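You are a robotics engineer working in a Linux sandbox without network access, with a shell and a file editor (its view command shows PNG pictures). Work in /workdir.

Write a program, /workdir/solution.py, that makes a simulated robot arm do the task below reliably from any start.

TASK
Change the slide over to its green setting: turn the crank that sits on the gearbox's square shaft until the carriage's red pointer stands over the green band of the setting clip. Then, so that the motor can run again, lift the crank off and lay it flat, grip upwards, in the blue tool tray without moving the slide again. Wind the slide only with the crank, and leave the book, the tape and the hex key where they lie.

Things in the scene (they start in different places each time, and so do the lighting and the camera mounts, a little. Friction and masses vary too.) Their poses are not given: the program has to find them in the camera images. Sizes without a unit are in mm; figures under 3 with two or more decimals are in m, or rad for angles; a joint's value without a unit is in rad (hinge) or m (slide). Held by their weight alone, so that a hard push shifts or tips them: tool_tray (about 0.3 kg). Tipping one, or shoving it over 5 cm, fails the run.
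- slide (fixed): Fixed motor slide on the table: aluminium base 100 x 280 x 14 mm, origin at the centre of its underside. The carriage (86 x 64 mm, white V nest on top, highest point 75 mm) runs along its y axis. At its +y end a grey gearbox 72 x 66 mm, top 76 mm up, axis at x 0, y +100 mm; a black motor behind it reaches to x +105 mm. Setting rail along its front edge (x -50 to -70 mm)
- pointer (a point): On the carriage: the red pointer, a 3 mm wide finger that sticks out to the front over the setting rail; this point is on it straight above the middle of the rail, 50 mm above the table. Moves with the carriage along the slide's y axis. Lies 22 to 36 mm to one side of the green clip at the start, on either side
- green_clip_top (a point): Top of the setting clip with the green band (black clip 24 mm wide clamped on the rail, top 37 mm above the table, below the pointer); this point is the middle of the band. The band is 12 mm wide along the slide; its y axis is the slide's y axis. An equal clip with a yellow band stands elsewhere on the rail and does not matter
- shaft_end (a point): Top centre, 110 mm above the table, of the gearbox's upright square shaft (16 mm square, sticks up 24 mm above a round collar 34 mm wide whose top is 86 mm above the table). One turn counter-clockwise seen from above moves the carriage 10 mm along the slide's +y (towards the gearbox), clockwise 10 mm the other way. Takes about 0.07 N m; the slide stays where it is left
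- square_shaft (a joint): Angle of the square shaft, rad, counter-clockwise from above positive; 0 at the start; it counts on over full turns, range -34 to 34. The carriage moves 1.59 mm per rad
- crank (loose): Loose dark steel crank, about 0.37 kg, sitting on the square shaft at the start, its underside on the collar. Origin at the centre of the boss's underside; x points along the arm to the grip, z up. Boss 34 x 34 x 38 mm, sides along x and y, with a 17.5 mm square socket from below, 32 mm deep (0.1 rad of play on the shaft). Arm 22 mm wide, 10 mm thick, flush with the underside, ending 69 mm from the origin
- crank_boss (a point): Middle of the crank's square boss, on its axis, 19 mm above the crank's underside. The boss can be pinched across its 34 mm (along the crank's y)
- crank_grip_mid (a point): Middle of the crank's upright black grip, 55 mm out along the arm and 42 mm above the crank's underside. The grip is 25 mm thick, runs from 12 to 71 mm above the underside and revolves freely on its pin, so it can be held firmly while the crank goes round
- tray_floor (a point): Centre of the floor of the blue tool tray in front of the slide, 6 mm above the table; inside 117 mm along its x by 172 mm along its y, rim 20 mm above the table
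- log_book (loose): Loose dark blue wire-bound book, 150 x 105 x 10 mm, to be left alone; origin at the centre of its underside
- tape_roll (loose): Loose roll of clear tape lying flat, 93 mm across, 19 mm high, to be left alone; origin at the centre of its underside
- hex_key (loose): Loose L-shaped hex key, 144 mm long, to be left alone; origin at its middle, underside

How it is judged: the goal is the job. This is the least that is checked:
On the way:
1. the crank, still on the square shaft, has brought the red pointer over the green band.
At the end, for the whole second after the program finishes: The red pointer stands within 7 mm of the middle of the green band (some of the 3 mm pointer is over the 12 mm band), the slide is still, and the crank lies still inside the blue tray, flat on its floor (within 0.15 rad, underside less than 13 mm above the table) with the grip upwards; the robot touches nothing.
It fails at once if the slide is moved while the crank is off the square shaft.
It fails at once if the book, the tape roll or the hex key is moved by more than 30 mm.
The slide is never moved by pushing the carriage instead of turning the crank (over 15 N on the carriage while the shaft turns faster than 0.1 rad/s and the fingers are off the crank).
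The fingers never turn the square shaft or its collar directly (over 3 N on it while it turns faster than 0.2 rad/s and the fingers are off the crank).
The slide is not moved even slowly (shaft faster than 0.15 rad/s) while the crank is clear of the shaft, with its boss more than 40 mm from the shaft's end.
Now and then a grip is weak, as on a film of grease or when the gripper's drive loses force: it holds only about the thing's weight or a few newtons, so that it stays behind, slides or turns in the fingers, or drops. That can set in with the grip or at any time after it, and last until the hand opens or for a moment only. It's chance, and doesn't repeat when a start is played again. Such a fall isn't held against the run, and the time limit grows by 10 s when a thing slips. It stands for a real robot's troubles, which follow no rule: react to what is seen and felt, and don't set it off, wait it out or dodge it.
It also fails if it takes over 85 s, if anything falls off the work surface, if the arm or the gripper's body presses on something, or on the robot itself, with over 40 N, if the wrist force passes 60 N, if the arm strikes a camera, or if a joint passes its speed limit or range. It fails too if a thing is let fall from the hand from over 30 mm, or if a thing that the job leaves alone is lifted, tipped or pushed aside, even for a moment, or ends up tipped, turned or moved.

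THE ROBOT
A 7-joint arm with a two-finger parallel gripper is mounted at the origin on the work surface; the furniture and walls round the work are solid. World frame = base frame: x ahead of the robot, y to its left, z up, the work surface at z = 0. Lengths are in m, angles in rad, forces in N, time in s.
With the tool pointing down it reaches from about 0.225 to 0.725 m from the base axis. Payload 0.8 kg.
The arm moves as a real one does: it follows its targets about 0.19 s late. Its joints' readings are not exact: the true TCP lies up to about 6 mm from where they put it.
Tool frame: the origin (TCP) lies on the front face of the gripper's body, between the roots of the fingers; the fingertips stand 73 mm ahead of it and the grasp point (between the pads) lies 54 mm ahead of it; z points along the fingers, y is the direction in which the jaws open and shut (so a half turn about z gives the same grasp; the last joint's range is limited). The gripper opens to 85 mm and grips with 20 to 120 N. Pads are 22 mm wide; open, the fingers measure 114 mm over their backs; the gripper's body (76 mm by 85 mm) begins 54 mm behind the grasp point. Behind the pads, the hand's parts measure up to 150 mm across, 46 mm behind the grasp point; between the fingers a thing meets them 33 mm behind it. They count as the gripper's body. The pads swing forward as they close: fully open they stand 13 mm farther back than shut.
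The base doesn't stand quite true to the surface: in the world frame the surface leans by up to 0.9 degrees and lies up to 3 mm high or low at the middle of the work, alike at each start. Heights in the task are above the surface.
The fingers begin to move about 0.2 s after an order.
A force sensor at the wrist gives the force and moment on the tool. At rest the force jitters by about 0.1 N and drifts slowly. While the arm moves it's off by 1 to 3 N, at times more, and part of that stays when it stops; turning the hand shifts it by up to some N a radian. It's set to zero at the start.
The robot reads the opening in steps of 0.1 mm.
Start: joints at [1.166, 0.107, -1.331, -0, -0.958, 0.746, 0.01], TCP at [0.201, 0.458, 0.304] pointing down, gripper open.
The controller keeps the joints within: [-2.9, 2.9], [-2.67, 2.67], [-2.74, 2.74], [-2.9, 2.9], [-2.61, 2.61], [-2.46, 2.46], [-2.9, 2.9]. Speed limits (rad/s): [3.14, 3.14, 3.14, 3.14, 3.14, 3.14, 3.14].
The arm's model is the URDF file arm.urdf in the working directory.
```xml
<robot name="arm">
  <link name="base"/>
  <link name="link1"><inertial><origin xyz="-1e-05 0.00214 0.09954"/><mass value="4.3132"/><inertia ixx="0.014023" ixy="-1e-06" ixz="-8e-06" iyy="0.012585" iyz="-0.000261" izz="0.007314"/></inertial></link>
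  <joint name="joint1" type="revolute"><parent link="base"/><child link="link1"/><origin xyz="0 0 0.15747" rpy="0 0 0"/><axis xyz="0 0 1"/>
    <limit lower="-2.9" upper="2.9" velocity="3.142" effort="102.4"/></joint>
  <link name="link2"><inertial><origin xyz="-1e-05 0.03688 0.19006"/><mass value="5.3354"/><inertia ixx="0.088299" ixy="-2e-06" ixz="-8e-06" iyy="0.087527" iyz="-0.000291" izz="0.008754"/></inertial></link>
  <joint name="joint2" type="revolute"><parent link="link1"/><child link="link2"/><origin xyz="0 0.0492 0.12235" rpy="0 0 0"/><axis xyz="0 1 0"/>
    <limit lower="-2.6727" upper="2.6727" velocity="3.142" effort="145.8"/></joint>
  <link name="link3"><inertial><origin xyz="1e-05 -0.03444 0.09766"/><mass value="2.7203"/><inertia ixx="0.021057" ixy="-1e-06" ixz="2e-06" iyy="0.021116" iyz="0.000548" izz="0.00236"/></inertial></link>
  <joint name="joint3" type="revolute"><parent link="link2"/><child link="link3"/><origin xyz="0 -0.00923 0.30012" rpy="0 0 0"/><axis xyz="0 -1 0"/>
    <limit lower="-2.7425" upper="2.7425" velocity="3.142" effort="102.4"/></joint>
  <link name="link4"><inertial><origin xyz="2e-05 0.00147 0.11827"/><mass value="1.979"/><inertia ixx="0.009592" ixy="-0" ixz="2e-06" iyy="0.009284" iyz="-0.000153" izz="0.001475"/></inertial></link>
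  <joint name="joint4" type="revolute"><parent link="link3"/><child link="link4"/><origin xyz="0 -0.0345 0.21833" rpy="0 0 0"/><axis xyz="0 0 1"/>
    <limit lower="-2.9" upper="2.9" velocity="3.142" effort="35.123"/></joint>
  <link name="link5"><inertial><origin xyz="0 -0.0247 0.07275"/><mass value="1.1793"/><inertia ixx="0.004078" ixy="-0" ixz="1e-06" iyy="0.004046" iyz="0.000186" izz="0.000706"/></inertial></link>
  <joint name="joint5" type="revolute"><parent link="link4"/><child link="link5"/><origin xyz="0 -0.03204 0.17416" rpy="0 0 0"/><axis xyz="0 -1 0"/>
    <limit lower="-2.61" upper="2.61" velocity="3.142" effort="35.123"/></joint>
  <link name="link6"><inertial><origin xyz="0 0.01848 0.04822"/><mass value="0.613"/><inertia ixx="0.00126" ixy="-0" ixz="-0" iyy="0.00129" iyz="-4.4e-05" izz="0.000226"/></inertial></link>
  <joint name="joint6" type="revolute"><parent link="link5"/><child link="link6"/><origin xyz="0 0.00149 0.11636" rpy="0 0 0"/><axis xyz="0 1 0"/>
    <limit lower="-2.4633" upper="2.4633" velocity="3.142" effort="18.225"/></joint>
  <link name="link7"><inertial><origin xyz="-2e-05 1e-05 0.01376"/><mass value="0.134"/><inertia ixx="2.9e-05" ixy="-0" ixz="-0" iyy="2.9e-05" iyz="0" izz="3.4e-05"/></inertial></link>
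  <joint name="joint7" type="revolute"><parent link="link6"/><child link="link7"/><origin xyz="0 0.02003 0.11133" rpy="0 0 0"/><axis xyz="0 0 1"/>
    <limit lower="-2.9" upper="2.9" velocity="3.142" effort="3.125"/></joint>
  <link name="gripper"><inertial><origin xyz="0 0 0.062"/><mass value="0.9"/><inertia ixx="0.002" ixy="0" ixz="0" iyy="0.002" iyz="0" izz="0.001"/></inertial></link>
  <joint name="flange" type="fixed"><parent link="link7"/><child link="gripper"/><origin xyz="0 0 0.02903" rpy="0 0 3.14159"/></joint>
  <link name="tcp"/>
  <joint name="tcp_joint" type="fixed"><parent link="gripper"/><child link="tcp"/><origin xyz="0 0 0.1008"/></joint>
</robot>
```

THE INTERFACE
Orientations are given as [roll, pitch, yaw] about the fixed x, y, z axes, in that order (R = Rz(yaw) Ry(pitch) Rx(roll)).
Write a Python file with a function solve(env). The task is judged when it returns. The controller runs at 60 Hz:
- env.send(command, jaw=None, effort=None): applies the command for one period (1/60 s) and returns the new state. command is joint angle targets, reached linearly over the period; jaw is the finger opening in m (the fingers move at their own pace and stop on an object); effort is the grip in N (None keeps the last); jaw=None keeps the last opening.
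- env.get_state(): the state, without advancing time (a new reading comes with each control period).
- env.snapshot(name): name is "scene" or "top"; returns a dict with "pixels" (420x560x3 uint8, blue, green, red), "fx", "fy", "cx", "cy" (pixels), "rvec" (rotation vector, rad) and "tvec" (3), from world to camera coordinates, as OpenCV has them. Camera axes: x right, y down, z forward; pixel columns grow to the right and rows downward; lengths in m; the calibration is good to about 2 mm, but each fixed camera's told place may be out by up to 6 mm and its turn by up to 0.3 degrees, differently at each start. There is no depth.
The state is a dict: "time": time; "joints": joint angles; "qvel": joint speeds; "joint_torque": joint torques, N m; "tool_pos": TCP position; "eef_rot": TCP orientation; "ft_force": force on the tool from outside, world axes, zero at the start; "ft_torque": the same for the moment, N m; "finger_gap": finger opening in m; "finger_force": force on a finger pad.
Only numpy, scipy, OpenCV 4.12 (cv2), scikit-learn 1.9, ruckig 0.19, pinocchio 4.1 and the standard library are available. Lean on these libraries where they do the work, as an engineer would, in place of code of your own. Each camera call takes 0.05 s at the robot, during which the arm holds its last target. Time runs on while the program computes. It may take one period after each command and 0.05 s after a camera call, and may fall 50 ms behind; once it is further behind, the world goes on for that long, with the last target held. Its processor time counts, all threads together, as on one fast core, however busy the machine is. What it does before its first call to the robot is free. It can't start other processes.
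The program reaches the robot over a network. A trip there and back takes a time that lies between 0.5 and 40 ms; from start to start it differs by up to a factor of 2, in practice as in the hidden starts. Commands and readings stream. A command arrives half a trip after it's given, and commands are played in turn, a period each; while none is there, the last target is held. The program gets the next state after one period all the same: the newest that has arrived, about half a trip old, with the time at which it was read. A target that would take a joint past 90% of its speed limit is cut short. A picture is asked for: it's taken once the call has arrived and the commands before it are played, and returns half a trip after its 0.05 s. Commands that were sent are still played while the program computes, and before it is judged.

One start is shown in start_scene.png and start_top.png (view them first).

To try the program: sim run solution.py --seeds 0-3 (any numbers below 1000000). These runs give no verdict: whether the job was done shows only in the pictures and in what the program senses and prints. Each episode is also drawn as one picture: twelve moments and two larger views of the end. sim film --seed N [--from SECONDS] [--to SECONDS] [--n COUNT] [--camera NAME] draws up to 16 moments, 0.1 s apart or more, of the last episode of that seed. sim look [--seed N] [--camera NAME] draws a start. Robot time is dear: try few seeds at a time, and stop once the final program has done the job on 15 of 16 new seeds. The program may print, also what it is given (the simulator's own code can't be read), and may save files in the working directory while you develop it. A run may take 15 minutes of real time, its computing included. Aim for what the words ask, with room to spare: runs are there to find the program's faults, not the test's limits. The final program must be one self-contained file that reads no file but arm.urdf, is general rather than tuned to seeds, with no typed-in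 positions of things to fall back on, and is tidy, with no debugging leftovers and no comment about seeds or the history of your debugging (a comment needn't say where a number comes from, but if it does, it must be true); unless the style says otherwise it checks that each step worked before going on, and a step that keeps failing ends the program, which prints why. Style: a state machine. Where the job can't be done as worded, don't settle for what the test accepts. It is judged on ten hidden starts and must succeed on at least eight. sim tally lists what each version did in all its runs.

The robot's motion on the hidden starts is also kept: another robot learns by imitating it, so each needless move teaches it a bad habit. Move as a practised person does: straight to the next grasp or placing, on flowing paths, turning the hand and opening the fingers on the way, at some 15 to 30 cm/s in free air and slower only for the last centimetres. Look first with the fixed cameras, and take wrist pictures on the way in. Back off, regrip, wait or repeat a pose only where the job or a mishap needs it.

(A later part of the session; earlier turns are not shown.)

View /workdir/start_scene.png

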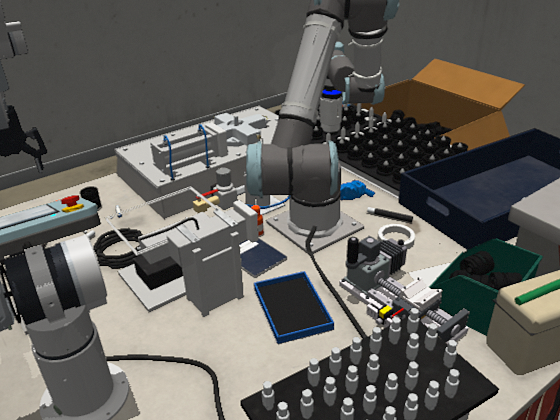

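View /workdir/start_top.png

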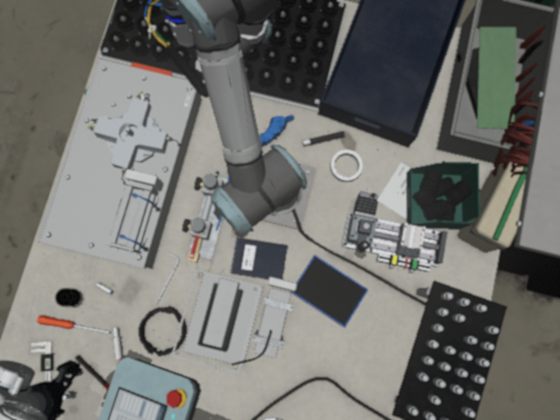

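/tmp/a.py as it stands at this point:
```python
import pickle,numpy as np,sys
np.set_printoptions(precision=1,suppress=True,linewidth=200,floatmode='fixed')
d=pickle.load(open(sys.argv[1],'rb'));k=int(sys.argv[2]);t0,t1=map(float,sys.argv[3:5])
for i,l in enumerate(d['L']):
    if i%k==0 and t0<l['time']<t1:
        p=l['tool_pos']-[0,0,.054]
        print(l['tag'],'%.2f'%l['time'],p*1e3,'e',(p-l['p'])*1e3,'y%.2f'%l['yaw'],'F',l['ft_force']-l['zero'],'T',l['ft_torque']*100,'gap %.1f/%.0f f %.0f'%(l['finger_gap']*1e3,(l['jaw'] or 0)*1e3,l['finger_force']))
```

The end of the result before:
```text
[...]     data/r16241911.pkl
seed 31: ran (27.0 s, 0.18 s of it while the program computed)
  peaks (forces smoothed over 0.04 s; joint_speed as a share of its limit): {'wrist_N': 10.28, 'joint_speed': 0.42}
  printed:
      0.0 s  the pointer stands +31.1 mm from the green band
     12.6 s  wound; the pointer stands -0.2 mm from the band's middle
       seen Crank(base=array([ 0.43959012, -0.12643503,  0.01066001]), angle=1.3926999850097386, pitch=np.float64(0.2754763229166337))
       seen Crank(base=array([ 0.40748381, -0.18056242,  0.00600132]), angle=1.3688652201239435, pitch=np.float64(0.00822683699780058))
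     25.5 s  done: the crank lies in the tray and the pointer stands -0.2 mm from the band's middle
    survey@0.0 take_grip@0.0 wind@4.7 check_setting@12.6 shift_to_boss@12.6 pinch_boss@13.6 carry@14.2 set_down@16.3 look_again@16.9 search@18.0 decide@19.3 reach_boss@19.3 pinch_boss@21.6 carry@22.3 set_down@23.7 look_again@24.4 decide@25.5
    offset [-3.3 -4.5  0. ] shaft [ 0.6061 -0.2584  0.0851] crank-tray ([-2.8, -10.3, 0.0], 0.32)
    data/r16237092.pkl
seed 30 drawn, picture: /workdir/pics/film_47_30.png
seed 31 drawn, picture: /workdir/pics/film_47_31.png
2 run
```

```bash
cd /workdir; python /tmp/a.py data/r16241911.pkl 3 16.1 17.3; cat solution.py
```

View /workdir/pics/film_47_30.png

```text
carry 16.14 [ 505.7 -163.0  162.1] e [ 31.8 -28.9  24.7] y0.42 F [-0.5 -0.0 -4.3] T [-2.2  5.3 -1.2] gap 33.5/18 f 35
carry 16.19 [ 497.2 -155.0  157.7] e [ 29.9 -27.0  29.0] y0.48 F [-0.8 -1.0 -3.6] T [-0.1  7.0 -0.8] gap 33.5/18 f 35
carry 16.24 [ 489.2 -147.4  152.8] e [ 27.3 -24.3  34.1] y0.52 F [-0.9  0.8 -3.6] T [1.4 8.7 0.0] gap 33.5/18 f 35
carry 16.29 [ 481.9 -140.3  146.7] e [ 24.1 -21.1  39.0] y0.56 F [-1.3  0.5 -2.3] T [ 3.1  9.5 -0.6] gap 33.5/18 f 35
carry 16.34 [ 475.4 -134.1  139.2] e [ 20.4 -17.3  42.0] y0.59 F [-0.4  0.3 -2.2] T [ 3.0  8.8 -0.6] gap 33.5/18 f 35
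carry 16.39 [ 469.5 -128.6  130.1] e [ 16.3 -13.5  42.2] y0.60 F [-0.7  0.9 -2.6] T [ 2.4  5.3 -0.7] gap 33.5/18 f 35
carry 16.44 [ 467.4 -127.7  121.1] e [ 15.1 -13.5  40.6] y0.60 F [ 4.0 -9.8 -2.4] T [-89.3 -37.0  -1.0] gap 33.5/18 f 37
carry 16.49 [ 467.3 -127.9  113.4] e [ 15.5 -14.1  38.4] y0.60 F [  6.9 -13.7  -1.2] T [-133.8  -62.8   -7.9] gap 33.5/18 f 37
carry 16.54 [ 467.8 -127.6  106.3] e [ 11.8 -10.3  24.9] y0.60 F [  9.9 -15.0  -0.5] T [-149.0  -95.2  -12.9] gap 33.5/18 f 37
carry 16.59 [ 468.3 -127.4   99.7] e [-1.3  1.4 -9.0] y0.60 F [ 13.5 -17.8  -1.6] T [-171.6 -129.9  -25.3] gap 33.5/18 f 37
set_down 16.64 [ 468.3 -127.1   95.6] e [ -1.3   1.7 -12.1] y0.60 F [ 14.7 -15.6 -11.3] T [-198.3 -165.0  -38.2] gap 33.5/18 f 39
set_down 16.69 [ 468.0 -126.9   96.6] e [ -1.6   1.8 -10.1] y0.60 F [ 11.0  -8.1 -10.1] T [-102.7 -119.7  -43.0] gap 33.5/18 f 39
set_down 16.74 [ 468.4 -126.7  102.3] e [-1.2  2.0 -3.4] y0.60 F [ 4.5 -2.7 -5.1] T [-36.3 -47.0 -16.6] gap 33.5/18 f 39
set_down 16.79 [ 468.9 -126.7  107.5] e [-0.8  2.0  2.8] y0.60 F [-0.1  0.4 -1.5] T [ 1.8  1.7 -2.7] gap 33.5/18 f 39
set_down 16.84 [ 469.3 -127.3  109.1] e [-0.3  1.4  5.4] y0.60 F [-0.1 -0.0 -2.4] T [-2.2  4.8 -0.6] gap 33.5/18 f 39
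set_down 16.89 [ 469.5 -128.0  108.2] e [-0.1  0.8  5.5] y0.60 F [ 0.3 -0.4 -3.4] T [-7.8 -3.6 -1.1] gap 33.5/18 f 39
set_down 16.94 [ 468.8 -128.0  106.6] e [-0.8  0.7  4.9] y0.60 F [ 0.0  0.0 -4.0] T [-4.6  3.7 -1.1] gap 33.5/18 f 39
set_down 16.99 [ 468.5 -128.1  105.1] e [-1.2  0.7  4.4] y0.60 F [-0.1 -0.3 -3.8] T [-6.5  2.5 -0.9] gap 33.5/18 f 39
set_down 17.04 [ 468.3 -128.1  103.9] e [-1.3  0.6  4.2] y0.60 F [-0.0 -0.3 -4.1] T [-6.9  2.7 -0.7] gap 33.5/18 f 39
set_down 17.09 [ 468.4 -128.2  102.9] e [-1.2  0.6  4.2] y0.60 F [-0.1 -0.3 -3.9] T [-3.7  3.7 -0.4] gap 33.5/18 f 39
set_down 17.14 [ 468.7 -128.2  102.0] e [-0.9  0.6  4.3] y0.60 F [-0.2 -0.1 -4.1] T [-2.4  5.9  0.1] gap 33.5/18 f 39
set_down 17.19 [ 469.4 -128.3  101.2] e [-0.2  0.5  4.5] y0.60 F [-0.3 -0.1 -4.0] T [-1.9  3.4 -0.3] gap 33.5/18 f 39
set_down 17.24 [ 470.2 -128.5  100.6] e [0.6 0.2 4.9] y0.60 F [-0.2 -0.1 -3.8] T [-3.6  0.7  0.6] gap 33.5/18 f 39
set_down 17.29 [ 470.6 -128.7   99.8] e [0.9 0.0 5.1] y0.60 F [-0.0 -0.2 -3.5] T [-4.4  0.3  0.4] gap 33.5/18 f 39
"""Wind a slide to its green setting with a hand crank, then lay the crank in the tool tray.

The fixed cameras give the shaft, the crank, the tray and the pointer's distance from the green
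band. The wrist force takes up what the cameras and the joint readings get wrong. The job itself
is the state machine in class Job: each state does one step, checks it and names the next state.
"""
from collections import Counter, namedtuple

import cv2
import numpy as np
import pinocchio as pin
import ruckig
from scipy.interpolate import BSpline

cv2.setNumThreads(1)

# The things (m). Heights on the crank are above its underside.
SEAT_Z = 0.086                  # the crank's underside while it sits on the collar
THROW = 0.055                   # from the boss's axis to the grip's
BOSS_WIDTH, GRIP_WIDTH = 0.034, 0.025
BOSS_CAP_H, GRIP_CAP_H = 0.039, 0.071   # the bright caps on top of boss and grip
SOCKET_PLAY = 0.1               # rad
LEAD = 0.010 / (2 * np.pi)      # carriage travel per rad of the shaft
BAND_Z, POINTER_Z = 0.037, 0.050
RAIL_TO_SHAFT = 0.060
TRAY_INSIDE = np.array([0.172, 0.117])
TRAY_FLOOR_Z, TRAY_RIM_Z = 0.006, 0.020

# The robot. The hand's position is always that of the grasp point between the pads.
DT = 1 / 60
GRASP_AHEAD = 0.054
REACH = (0.2, 0.78)
WRIST_RANGE = 2.6               # rad, the part of the last joint's range that is used
WRIST_RATE = 1.8                # rad/s
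UP = np.array([0.0, 0.0, 1.0])
NO_LEAN = np.zeros(3)

# The way the job is done.
CRUISE_Z = 0.31                 # clears the fixtures on the bench
GRIP_HOLD_H = 0.061             # the fingertips pass over the boss while winding
BOSS_HOLD_H, BOSS_HOLD_X = 0.027, 0.008   # towards the arm, where the crank's weight acts
LIFT = 0.053
OPEN = 0.060
EFFORT = 35.0                   # N
WIND_RATE = 2.8                 # rad/s
GIVE = 0.0007                   # m/s that the hand yields per N
SETTING_TOLERANCE = 0.0035
SURE = 1.1                      # score above which a pair of caps is the crank
MAX_ENTRIES = 5                 # of any one state

Crank = namedtuple("Crank", "base angle pitch")   # underside of the boss, arm's heading and tilt
Caps = namedtuple("Caps", "boss grip score")
Slide = namedtuple("Slide", "green axis pointer caps")
Tray = namedtuple("Tray", "centre angle")


class Failure(Exception):
    """The job cannot be finished; the message says why."""


def unit(angle):
    return np.array([np.cos(angle), np.sin(angle), 0.0])


def heading(v):
    return float(np.arctan2(v[1], v[0]))


def wrap(angle, period=2 * np.pi):
    return (angle + period / 2) % period - period / 2


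def at_height(point, z):
    return np.array([point[0], point[1], z])


def spacing(a, b):
    """Horizontal distance."""
    return float(np.hypot(a[0] - b[0], a[1] - b[1]))


def smoothstep(u):
    u = np.clip(u, 0.0, 1.0)
    return u * u * (3 - 2 * u)


# ------------------------------------------------------------------------------------ vision

class View:
    """One calibrated picture; shift corrects the camera's told place."""

    def __init__(self, shot, shift):
        self.bgr = shot["pixels"].astype(np.float32)
        self.grey = cv2.cvtColor(self.bgr, cv2.COLOR_BGR2GRAY)
        K = np.array([[shot["fx"], 0, shot["cx"]], [0, shot["fy"], shot["cy"]], [0, 0, 1]])
        R = cv2.Rodrigues(np.asarray(shot["rvec"], float))[0]
        self.KR = K @ R
        self.eye = -R.T @ np.ravel(shot["tvec"]) + shift

    def patch(self, point, size):
        u, v, w = self.KR @ (point - self.eye)
        return cv2.getRectSubPix(self.grey, (size, size), (u / w, v / w))

    def grey_at(self, point):
        return float(self.patch(point, 1)[0, 0])

    def to_plane(self, pixels, z):
        """The points at height z that the pixels show."""
        pixels = np.asarray(pixels, float)
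        rays = np.insert(pixels, 2, 1.0, axis=-1) @ np.linalg.inv(self.KR).T
        return self.eye + rays * (z - self.eye[2]) / rays[..., 2:]

    def off_ray(self, seen, point):
        """The vector to a point from the line of sight through seen."""
        ray = (seen - self.eye) / np.linalg.norm(seen - self.eye)
        return point - self.eye - ray * (ray @ (point - self.eye))

    def plan(self, image, centre, half, res):
        """The image resampled as a level square round centre: columns are x, rows y."""
        n = int(round(2 * half / res)) + 1
        H = self.KR @ np.c_[[res, 0, 0], [0, res, 0], centre - [half, half, 0] - self.eye]
        return cv2.warpPerspective(image, H, (n, n), flags=cv2.INTER_LINEAR | cv2.WARP_INVERSE_MAP,
                                   borderMode=cv2.BORDER_REPLICATE)

    def tint(self, colour):
        """How strongly each pixel shows a colour, in grey levels."""
        b, g, r = cv2.split(self.bgr)
        if colour == "green":
            tint = g - np.maximum(r, b)
        elif colour == "yellow":
            tint = np.minimum(r, g) - b - np.abs(r - g) / 2
        elif colour == "red":
            tint = r - 1.08 * np.maximum(g, b) - np.abs(g - b)
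        else:
            tint = b - np.maximum(r, g)
        return np.maximum(tint, 0)


def triangulate(sightings, z, z_sd):
    """The point that best fits sightings [(view, point on its line of sight)] and a height z +- z_sd."""
    ray_sd = 0.004
    rows, values = [UP[None] / z_sd], [[z / z_sd]]
    for view, seen in sightings:
        ray = seen - view.eye
        rows.append((np.eye(3) - np.outer(ray, ray) / (ray @ ray)) / ray_sd)
        values.append(rows[-1] @ view.eye)
    return np.linalg.lstsq(np.vstack(rows), np.concatenate(values), rcond=None)[0]


def find_bands(view, colour):
    """Band-sized patches of a colour within reach: [(centre, strength)]."""
    tint = cv2.morphologyEx(view.tint(colour), cv2.MORPH_TOPHAT, np.ones((13, 13), np.uint8))
    count, labels, stats, _ = cv2.connectedComponentsWithStats((tint > 22).astype(np.uint8))
    bands = []
    for label in range(1, count):
        x, y, w, h, area = stats[label]
        if area < 12 or max(w, h) > 20:
            continue
        patch = tint[y:y + h, x:x + w] * (labels[y:y + h, x:x + w] == label)
        m = cv2.moments(np.maximum(patch - 0.4 * patch.max(), 0))
        centre = view.to_plane([x + m["m10"] / m["m00"], y + m["m01"] / m["m00"]], BAND_Z)
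        if REACH[0] < np.hypot(*centre[:2]) < REACH[1]:
            bands.append((centre, float(patch.max())))
    return bands


def find_pointer(view, band, axis):
    """How far the red pointer stands from a band along the slide's axis, or None if it is hidden."""
    half, res = 0.055, 0.001
    red = view.plan(view.tint("red"), at_height(band, POINTER_Z), half, res)
    x, y = np.meshgrid(*[np.linspace(-half, half, len(red))] * 2)
    along, across = x * axis[0] + y * axis[1], x * axis[1] - y * axis[0]
    rail = (np.abs(along) < 0.048) & (np.abs(across) < 0.018)
    red = (red - np.median(red[rail])) * rail
    peak = np.unravel_index(cv2.GaussianBlur(red, (0, 0), 1.5).argmax(), red.shape)
    if red[peak] < 15:
        return None
    weight = np.maximum(red - 0.4 * red[peak], 0) * (np.abs(along - along[peak]) < 0.006)
    return float((weight * along).sum() / weight.sum())


def find_caps(view, centre, half, radius, ring):
    """Bright discs with a dark ring round them, level with centre: [(point, contrast)]."""
    res = 0.001
    image = view.plan(view.grey, centre, half, res)
    n, r, k = len(image), int(np.ceil(ring / res)), int(round(radius / res)) + 2
    core = cv2.GaussianBlur(image, (0, 0), 0.4 * radius / res)
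    padded = cv2.copyMakeBorder(image, r, r, r, r, cv2.BORDER_REPLICATE)
    corners = [np.round(r + ring / res * unit(a)[:2]).astype(int) for a in np.arange(12) * np.pi / 6]
    around = np.stack([padded[j:j + n, i:i + n] for i, j in corners])
    ground = around.mean(axis=0) + around.std(axis=0)
    contrast = (core - ground) / (core + 20)
    peaks = (contrast > 0.05) & (contrast == cv2.dilate(contrast, np.ones((9, 9), np.uint8)))
    disc = np.hypot(*np.mgrid[-k:k + 1, -k:k + 1]) <= k
    caps = []
    for j, i in sorted(zip(*np.nonzero(peaks)), key=lambda p: -contrast[p])[:40]:
        spot = np.array([i, j], float)
        for _ in range(3):
            patch = cv2.getRectSubPix(image, disc.shape, tuple(spot))
            m = cv2.moments(np.maximum(patch - (core[j, i] + ground[j, i]) / 2, 0) * disc)
            if m["m00"] > 0:
                spot += np.array([m["m10"], m["m01"]]) / m["m00"] - k
        caps.append((centre + np.r_[spot * res - half, 0], float(contrast[j, i])))
    return caps


def find_crank_caps(view, base, half):
    """Possible boss caps and grip caps of a crank that stands within half of base."""
    return (find_caps(view, base + BOSS_CAP_H * UP, half, 0.008, 0.0135),
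            find_caps(view, base + GRIP_CAP_H * UP, half + THROW, 0.005, 0.009))


def stem_darkness(view, cap, up=UP):
    """How much darker than a cap the place below it is, where the black grip would be: at most 1."""
    near_side = cap + 0.009 * unit(heading(view.eye - cap))
    stem = max(view.grey_at(near_side - depth * up) for depth in (0.015, 0.03, 0.045))
    return 1 - stem / (view.grey_at(cap) + 1)


def find_level_cranks(view, base, half):
    """Cranks that stand level at base's height: [Caps], the likeliest first."""
    bosses, grips = find_crank_caps(view, base, half)
    found = []
    for grip, grip_contrast in grips:
        darkness = stem_darkness(view, grip)
        for boss, boss_contrast in bosses:
            misfit = abs(spacing(boss, grip) - THROW)
            if misfit < 0.005 and darkness > 0.15:
                found.append(Caps(boss, grip, boss_contrast + grip_contrast + darkness - 40 * misfit))
    return sorted(found, key=lambda caps: -caps.score)


def crank_axes(crank):
    """The directions of the crank's arm and of its grip."""
    c, s = np.cos(crank.pitch), np.sin(crank.pitch)
    return c * unit(crank.angle) + s * UP, c * UP - s * unit(crank.angle)


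def crank_from_caps(boss, grip):
    rise = GRIP_CAP_H - BOSS_CAP_H
    angle = heading(grip - boss)
    pitch = np.arctan2(grip[2] - boss[2], spacing(boss, grip)) - np.arctan2(rise, THROW)
    crank = Crank(boss, angle, pitch)
    return crank._replace(base=boss - BOSS_CAP_H * crank_axes(crank)[1])


def find_fallen_crank(views, before, near):
    """A crank that stands roughly upright at any height, from caps that were not there before."""
    fresh = []
    for view, old in zip(views, before):
        fresh.append([[cap for cap in caps if np.std(view.patch(cap[0], 9) - old.patch(cap[0], 9)) > 8]
                      for caps in find_crank_caps(view, at_height(near, 0.02), 0.16)])
    matched = []
    for from_above, from_side in zip(*fresh):
        matched.append([])
        for a, a_contrast in from_above:
            for b, b_contrast in from_side:
                if spacing(a, b) < 0.15:
                    point = triangulate(list(zip(views, (a, b))), a[2], 1.0)
                    if np.linalg.norm(views[0].off_ray(a, point)) < 0.003:
                        matched[-1].append((point, a_contrast + b_contrast))
    found = []
    for boss, boss_contrast in matched[0]:
        for grip, grip_contrast in matched[1]:
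            misfit = abs(np.linalg.norm(grip - boss) - np.hypot(THROW, GRIP_CAP_H - BOSS_CAP_H))
            crank = crank_from_caps(boss, grip)
            if misfit < 0.005 and abs(crank.pitch) < 0.8 and -0.008 < crank.base[2] < SEAT_Z + 0.03:
                darkness = min(stem_darkness(view, grip, crank_axes(crank)[1]) for view in views)
                score = (boss_contrast + grip_contrast) / 2 + darkness - 40 * misfit
                if score > SURE:
                    found.append((score, crank))
    return max(found, key=lambda f: f[0])[1] if found else None


def find_slide(view):
    """The slide: a green and a yellow band on a rail, the pointer near them, the crank behind."""
    yellows = find_bands(view, "yellow")
    pairs = [(a + b, green, yellow) for green, a in find_bands(view, "green") for yellow, b in yellows
             if 0.022 < spacing(green, yellow) < 0.16]
    for _, green, yellow in sorted(pairs, key=lambda p: -p[0])[:3]:
< truncated lines 305-494 >
...gle = self.goal = None   # the crank's heading, counted on over full turns
        self.direction = None
        self.is_set = False
        self.laid = None                # where the crank was last felt to touch down

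    def run(self):
        state = self.survey
        while state:
            self.entries[state.__name__] += 1
            if self.entries[state.__name__] > MAX_ENTRIES:
                raise Failure(f"the step '{state.__name__}' keeps failing")
            state = state()

    def report(self, message):
        print(f"{self.arm.state['time']:5.1f} s  {message}")

    def mishap(self, message):
        self.report(message)
        return self.look_again

    def look(self, camera):
        return View(self.env.snapshot(camera), self.shifts[camera])

    def learn_offset(self, felt, seen):
        """Kalman update of the offset from a place felt with the pads, true only across the jaws."""
        axis = self.arm.jaw_axis
        gain = self.offset_cov @ axis / (axis @ self.offset_cov @ axis + 0.0015 ** 2)
        self.offset += gain * (axis @ (felt - seen - self.offset))
        self.offset_cov -= np.outer(gain, axis @ self.offset_cov)

    def setting_error(self):
        """The pointer's distance from the middle of the green band, or None if no camera sees it."""
        for camera, bias in self.pointer_bias.items():
            reading = find_pointer(self.look(camera), self.slide.green, self.slide.axis)
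            if reading is not None:
                return reading - bias
        return None

    def is_seated(self, crank):
        return spacing(crank.base, self.shaft) < 0.005 and abs(crank.base[2] - self.shaft[2]) < 0.01

    def is_stowed(self, crank):
        along, across = unit(self.tray.angle), unit(self.tray.angle + np.pi / 2)
        parts = ((crank.base, BOSS_WIDTH / 2), (crank.base + THROW * unit(crank.angle), GRIP_WIDTH / 2))
        inside = all(np.all(np.abs([(p - self.tray.centre) @ along, (p - self.tray.centre) @ across])
                            < TRAY_INSIDE / 2 - radius + 0.002) for p, radius in parts)
        return inside and abs(crank.pitch) < 0.1 and crank.base[2] < TRAY_FLOOR_Z + 0.008

    def find_in_place(self, view, before):
        """The crank, if it is on the shaft or in the tray: there its height is known, so one view does.

        A faint sighting, as in the hand's shadow, counts only where the crank has just been laid.
        """
        for caps in find_level_cranks(view, self.tray.centre, 0.09):
            crank = crank_from_caps(caps.boss, caps.grip)
            new = view.grey_at(caps.boss) > before.grey_at(caps.boss) + 8
            as_laid = (self.laid is not None and spacing(crank.base, self.laid.base) < 0.015
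                       and abs(wrap(crank.angle - self.laid.angle)) < 0.25)
            if new and (as_laid or caps.score > SURE) and self.is_stowed(crank):
                return crank
        for caps in find_level_cranks(view, self.shaft, 0.02):
            crank = crank_from_caps(caps.boss, caps.grip)
            if caps.score > SURE and self.is_seated(crank):
                return crank
        return None

    def bumped(self):
        return np.linalg.norm(self.arm.force) > 10

    def come_down_on(self, place, yaw, upward, via, slow_stretch):
        """Bring the open hand down a thing's upward axis; False if it meets something."""
        self.arm.jaw = OPEN
        self.arm.tare()
        lean = pin.log3(pin.Quaternion.FromTwoVectors(UP, upward).matrix())
        above = 0.055 + slow_stretch
        arrived = self.arm.travel([*via, place + above * upward, place + (above - 0.05) * upward, place],
                                  self.arm.nearest_yaw(yaw, place), lean, arrive=(slow_stretch, 0.07),
                                  turn=(0.0, 0.75), watch=self.bumped)
        if not arrived:
            self.arm.stop()
        return arrived

    # -------------------------------------------------------------------------------- states

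    def survey(self):
        """Find the slide, the crank and the tray, and make the two cameras agree."""
        top, scene = self.look("top"), self.look("scene")
        slide = find_slide(top)
        if slide is None:
            self.report("the slide is not found")
            return self.survey
        boss, grip, _ = slide.caps
        sightings = {"top": (top, boss)}
        for caps in find_level_cranks(scene, at_height(boss, SEAT_Z), 0.035):
            if spacing(caps.boss, boss) < 0.025 and spacing(caps.grip - caps.boss, grip - boss) < 0.006:
                sightings["scene"] = (scene, caps.boss)
                break
        cap = triangulate(sightings.values(), SEAT_Z + BOSS_CAP_H, 0.003)
        shifts = {name: view.off_ray(seen, cap) for name, (view, seen) in sightings.items()}
        for name, shift in shifts.items():
            sightings[name][0].eye += shift
        self.tray = find_tray(top) or find_tray(scene)
        if self.tray is None:
            self.report("the tray is not found")
            return self.survey

        self.shifts.update(shifts)
        self.first_views = (top, scene)
        self.slide = slide._replace(green=slide.green + shifts["top"])
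        self.shaft = cap - BOSS_CAP_H * UP
        self.angle = heading(grip - boss)
        self.crank = Crank(self.shaft, self.angle, 0.0)
        reading = find_pointer(scene, self.slide.green, slide.axis)
        if reading is not None and abs(reading - slide.pointer) < 0.012:
            self.pointer_bias["scene"] = reading - slide.pointer
        self.pointer_bias["top"] = 0.0
        self.goal = self.angle - slide.pointer / LEAD - np.sign(slide.pointer) * SOCKET_PLAY
        self.report(f"the pointer stands {1000 * slide.pointer:+.1f} mm from the green band")
        return self.take_grip

    def take_grip(self):
        """Pinch the grip with the jaws along the crank's arm, so that closing does not swing it."""
        arm = self.arm
        grip = self.shaft + THROW * unit(self.angle) + GRIP_HOLD_H * UP
        place, via = grip + self.offset, []
        if spacing(arm.target, place) > 0.25:
            via = [at_height(arm.target + u * (place - arm.target), CRUISE_Z) for u in (0.25, 0.85)]
        if not self.come_down_on(place, self.angle + np.pi / 2, UP, via, 0.015):
            return self.mishap("the hand met something on its way to the grip")
        if not arm.pinch(GRIP_WIDTH):
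            return self.mishap("the fingers missed the grip")
        self.learn_offset(arm.position, grip)
        return self.wind

    def wind(self):
        """Carry the grip round, letting the circle drift to wherever the crank pulls it.

        The grip revolves on its pin, so the hand turns meanwhile to the yaw it needs for the boss.
        """
        arm = self.arm
        first_angle, first_yaw = self.angle, arm.yaw
        sweep, self.direction = abs(self.goal - self.angle), np.sign(self.goal - self.angle)
        swing = arm.nearest_yaw(self.goal - SOCKET_PLAY * self.direction, self.shaft) - first_yaw
        rate = min(WIND_RATE, WRIST_RATE * sweep / (1.5 * abs(swing) + 1e-6))
        centre, radius, level = arm.target - THROW * unit(self.angle), THROW, arm.target[2]
        for turned in time_law([(sweep, rate)], 4.0):
            outward = unit(heading(arm.position - centre))
            drift = (arm.force @ outward) * GIVE * DT
            centre += drift * outward
            centre[2] = np.clip(centre[2] + (arm.force[2] - 1) * GIVE * DT / 3, level - 0.002, level + 0.004)
            radius = np.clip(radius + drift / 2, THROW - 0.003, THROW + 0.003)
            self.angle = first_angle + self.direction * turned
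            arm.step(centre + radius * unit(self.angle), first_yaw + swing * smoothstep(turned / sweep))
            if not arm.holds(GRIP_WIDTH):
                return self.mishap("the grip slipped out of the fingers")
            if np.linalg.norm(arm.force) > 35:
                arm.stop()
                return self.mishap("the crank binds")
        self.learn_offset(centre, self.shaft)
        return self.check_setting

    def check_setting(self):
        """Read the pointer before letting go. If it is hidden, the counted turns have to do."""
        error = self.setting_error()
        if error is None:
            self.report("wound by the counted turns; the pointer is hidden")
        elif abs(error) > SETTING_TOLERANCE:
            return self.mishap(f"the pointer is still {1000 * error:+.1f} mm off")
        else:
            self.report(f"wound; the pointer stands {1000 * error:+.1f} mm from the band's middle")
        self.is_set = True
        return self.shift_to_boss

    def boss_hold(self):
        along, upward = crank_axes(self.crank)
        return self.crank.base + BOSS_HOLD_X * along + BOSS_HOLD_H * upward + self.offset

    def shift_to_boss(self):
        """Slide the opened fingers from the grip along the arm and down beside the boss.

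        The hand is turned back a trifle, so that closing does not drive the shaft any further.
        """
        arm = self.arm
        self.angle += wrap(heading(arm.position - self.shaft - self.offset) - self.angle)
        self.crank = Crank(self.shaft, self.angle - 0.25 * SOCKET_PLAY * self.direction, 0.0)
        place = self.boss_hold()
        arm.let_go(OPEN)
        yaw = arm.yaw + wrap(self.crank.angle - arm.yaw, np.pi)
        if not arm.travel([at_height(place, arm.target[2]), place], yaw, speed=0.15,
                          watch=lambda: arm.gap > BOSS_WIDTH and self.bumped()):
            arm.stop()
            return self.mishap("the hand met something on its way to the boss")
        arm.tare()
        return self.pinch_boss

    def reach_boss(self):
        """Come down on the boss from above, wherever the crank stands."""
        place, upward, via = self.boss_hold(), crank_axes(self.crank)[1], []
        if spacing(self.arm.target, place) > 0.05:
            via = [at_height(place + 0.1 * upward, max(self.arm.target[2] - 0.03, place[2] + 0.12))]
        if not self.come_down_on(place, self.crank.angle, upward, via, 0.035):
            return self.mishap("the hand met something on its way to the boss")
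        return self.pinch_boss

    def pinch_boss(self):
        if not self.arm.pinch(BOSS_WIDTH):
            return self.mishap("the fingers missed the boss")
        return self.carry

    def carry(self):
        """Lift the crank straight up and swing it, low, to just over the middle of the tray."""
        arm, start = self.arm, self.arm.target
        swing = arm.nearest_yaw(self.tray.angle, self.tray.centre) - arm.yaw
        swing -= np.clip(swing, -0.3, 0.3)   # the tray has room for a crank this far askew
        angle = self.crank.angle + swing
        self.crank = Crank(self.tray.centre - 0.012 * unit(angle), angle, 0.0)
        end = self.boss_hold() + 0.008 * UP
        top = start[2] + LIFT
        guide = [at_height(start, top - 0.02), at_height(start, top + 0.008),
                 at_height(start + 0.5 * (end - start), top), at_height(end, (top + end[2]) / 2 + 0.015), end]

        def sliding():
            """The pad force fades as the boss slides out; early in the lift it can still be put back."""
            return np.linalg.norm(arm.target - start) < 0.035 and arm.state["finger_force"] < 0.8 * EFFORT

        def trouble():
            return not arm.holds(BOSS_WIDTH) or sliding() or np.linalg.norm(arm.force) > 15

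        if arm.travel(guide, arm.yaw + swing, NO_LEAN, speed=0.25, leave=(0.025, 0.09), arrive=(0.015, 0.06),
                      turn=(0.16, 0.92), watch=trouble):
            return self.set_down
        cause = "slides in the fingers" if sliding() else "caught on something"
        arm.stop()
        if not arm.holds(BOSS_WIDTH):
            return self.mishap("the crank slipped out of the fingers")
        self.report(f"the crank {cause}")
        return self.set_down

    def set_down(self):
        """Lower the crank until its weight is taken off the hand."""
        arm = self.arm
        lowest = TRAY_FLOOR_Z + BOSS_HOLD_H - 0.012
        while arm.force[2] < 0.5:
            if not arm.holds(BOSS_WIDTH):
                return self.mishap("the crank slipped out of the fingers")
            if arm.position[2] < lowest:
                return self.mishap("no support was felt under the crank")
            arm.step(arm.target - 0.02 * DT * UP)
        arm.stop()
        self.laid = self.crank
        return self.look_again

    def look_again(self):
        """Let go, rise clear and see whether the crank is in the tray or on the shaft."""
        arm = self.arm
        arm.let_go(min(max(arm.gap, GRIP_WIDTH) + 0.02, OPEN + 0.02))
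        arm.travel([arm.target - 0.14 * arm.rotation[:, 2]], speed=0.25)
        self.crank = self.find_in_place(self.look("scene"), self.first_views[1])
        return self.decide if self.crank else self.search

    def search(self):
        """Draw the arm back out of the top camera's view and look with both cameras."""
        arm = self.arm
        places = (arm.target, (self.shaft + self.tray.centre) / 2, self.tray.centre)
        aside = at_height(0.3 * unit(heading(self.tray.centre) - 0.15), CRUISE_Z - 0.06)
        arm.travel([at_height(arm.target, aside[2]), aside], arm.nearest_yaw(arm.yaw, aside), NO_LEAN)
        for near in places:
            views = (self.look("top"), self.look("scene"))
            self.crank = (find_fallen_crank(views, self.first_views, near)
                          or self.find_in_place(views[0], self.first_views[0]))
            if self.crank:
                return self.decide
        raise Failure("no upright crank is seen, and one that has fallen over cannot be righted")

    def decide(self):
        """Go on from wherever the crank was seen."""
        error = self.setting_error()
        if self.is_seated(self.crank):
            self.crank = Crank(self.shaft, self.crank.angle, 0.0)
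            self.angle += wrap(self.crank.angle - self.angle)
            if error is not None:
                self.goal = self.angle - error / LEAD
            self.is_set = abs(self.goal - self.angle) * LEAD < SETTING_TOLERANCE / 2
            return self.reach_boss if self.is_set else self.take_grip
        if not self.is_set:
            raise Failure("the crank came off the shaft before the slide was set")
        if not self.is_stowed(self.crank):
            return self.reach_boss
        if error is not None and abs(error) > 2 * SETTING_TOLERANCE:
            raise Failure(f"the crank is in the tray, but the pointer is {1000 * error:+.1f} mm off")
        pointer = "is hidden" if error is None else f"stands {1000 * error:+.1f} mm from the band's middle"
        self.report(f"done: the crank lies in the tray and the pointer {pointer}")
        return None


def solve(env):
    try:
        Job(env).run()
    except Failure as failure:
        print(f"Stopped: {failure}.")
```

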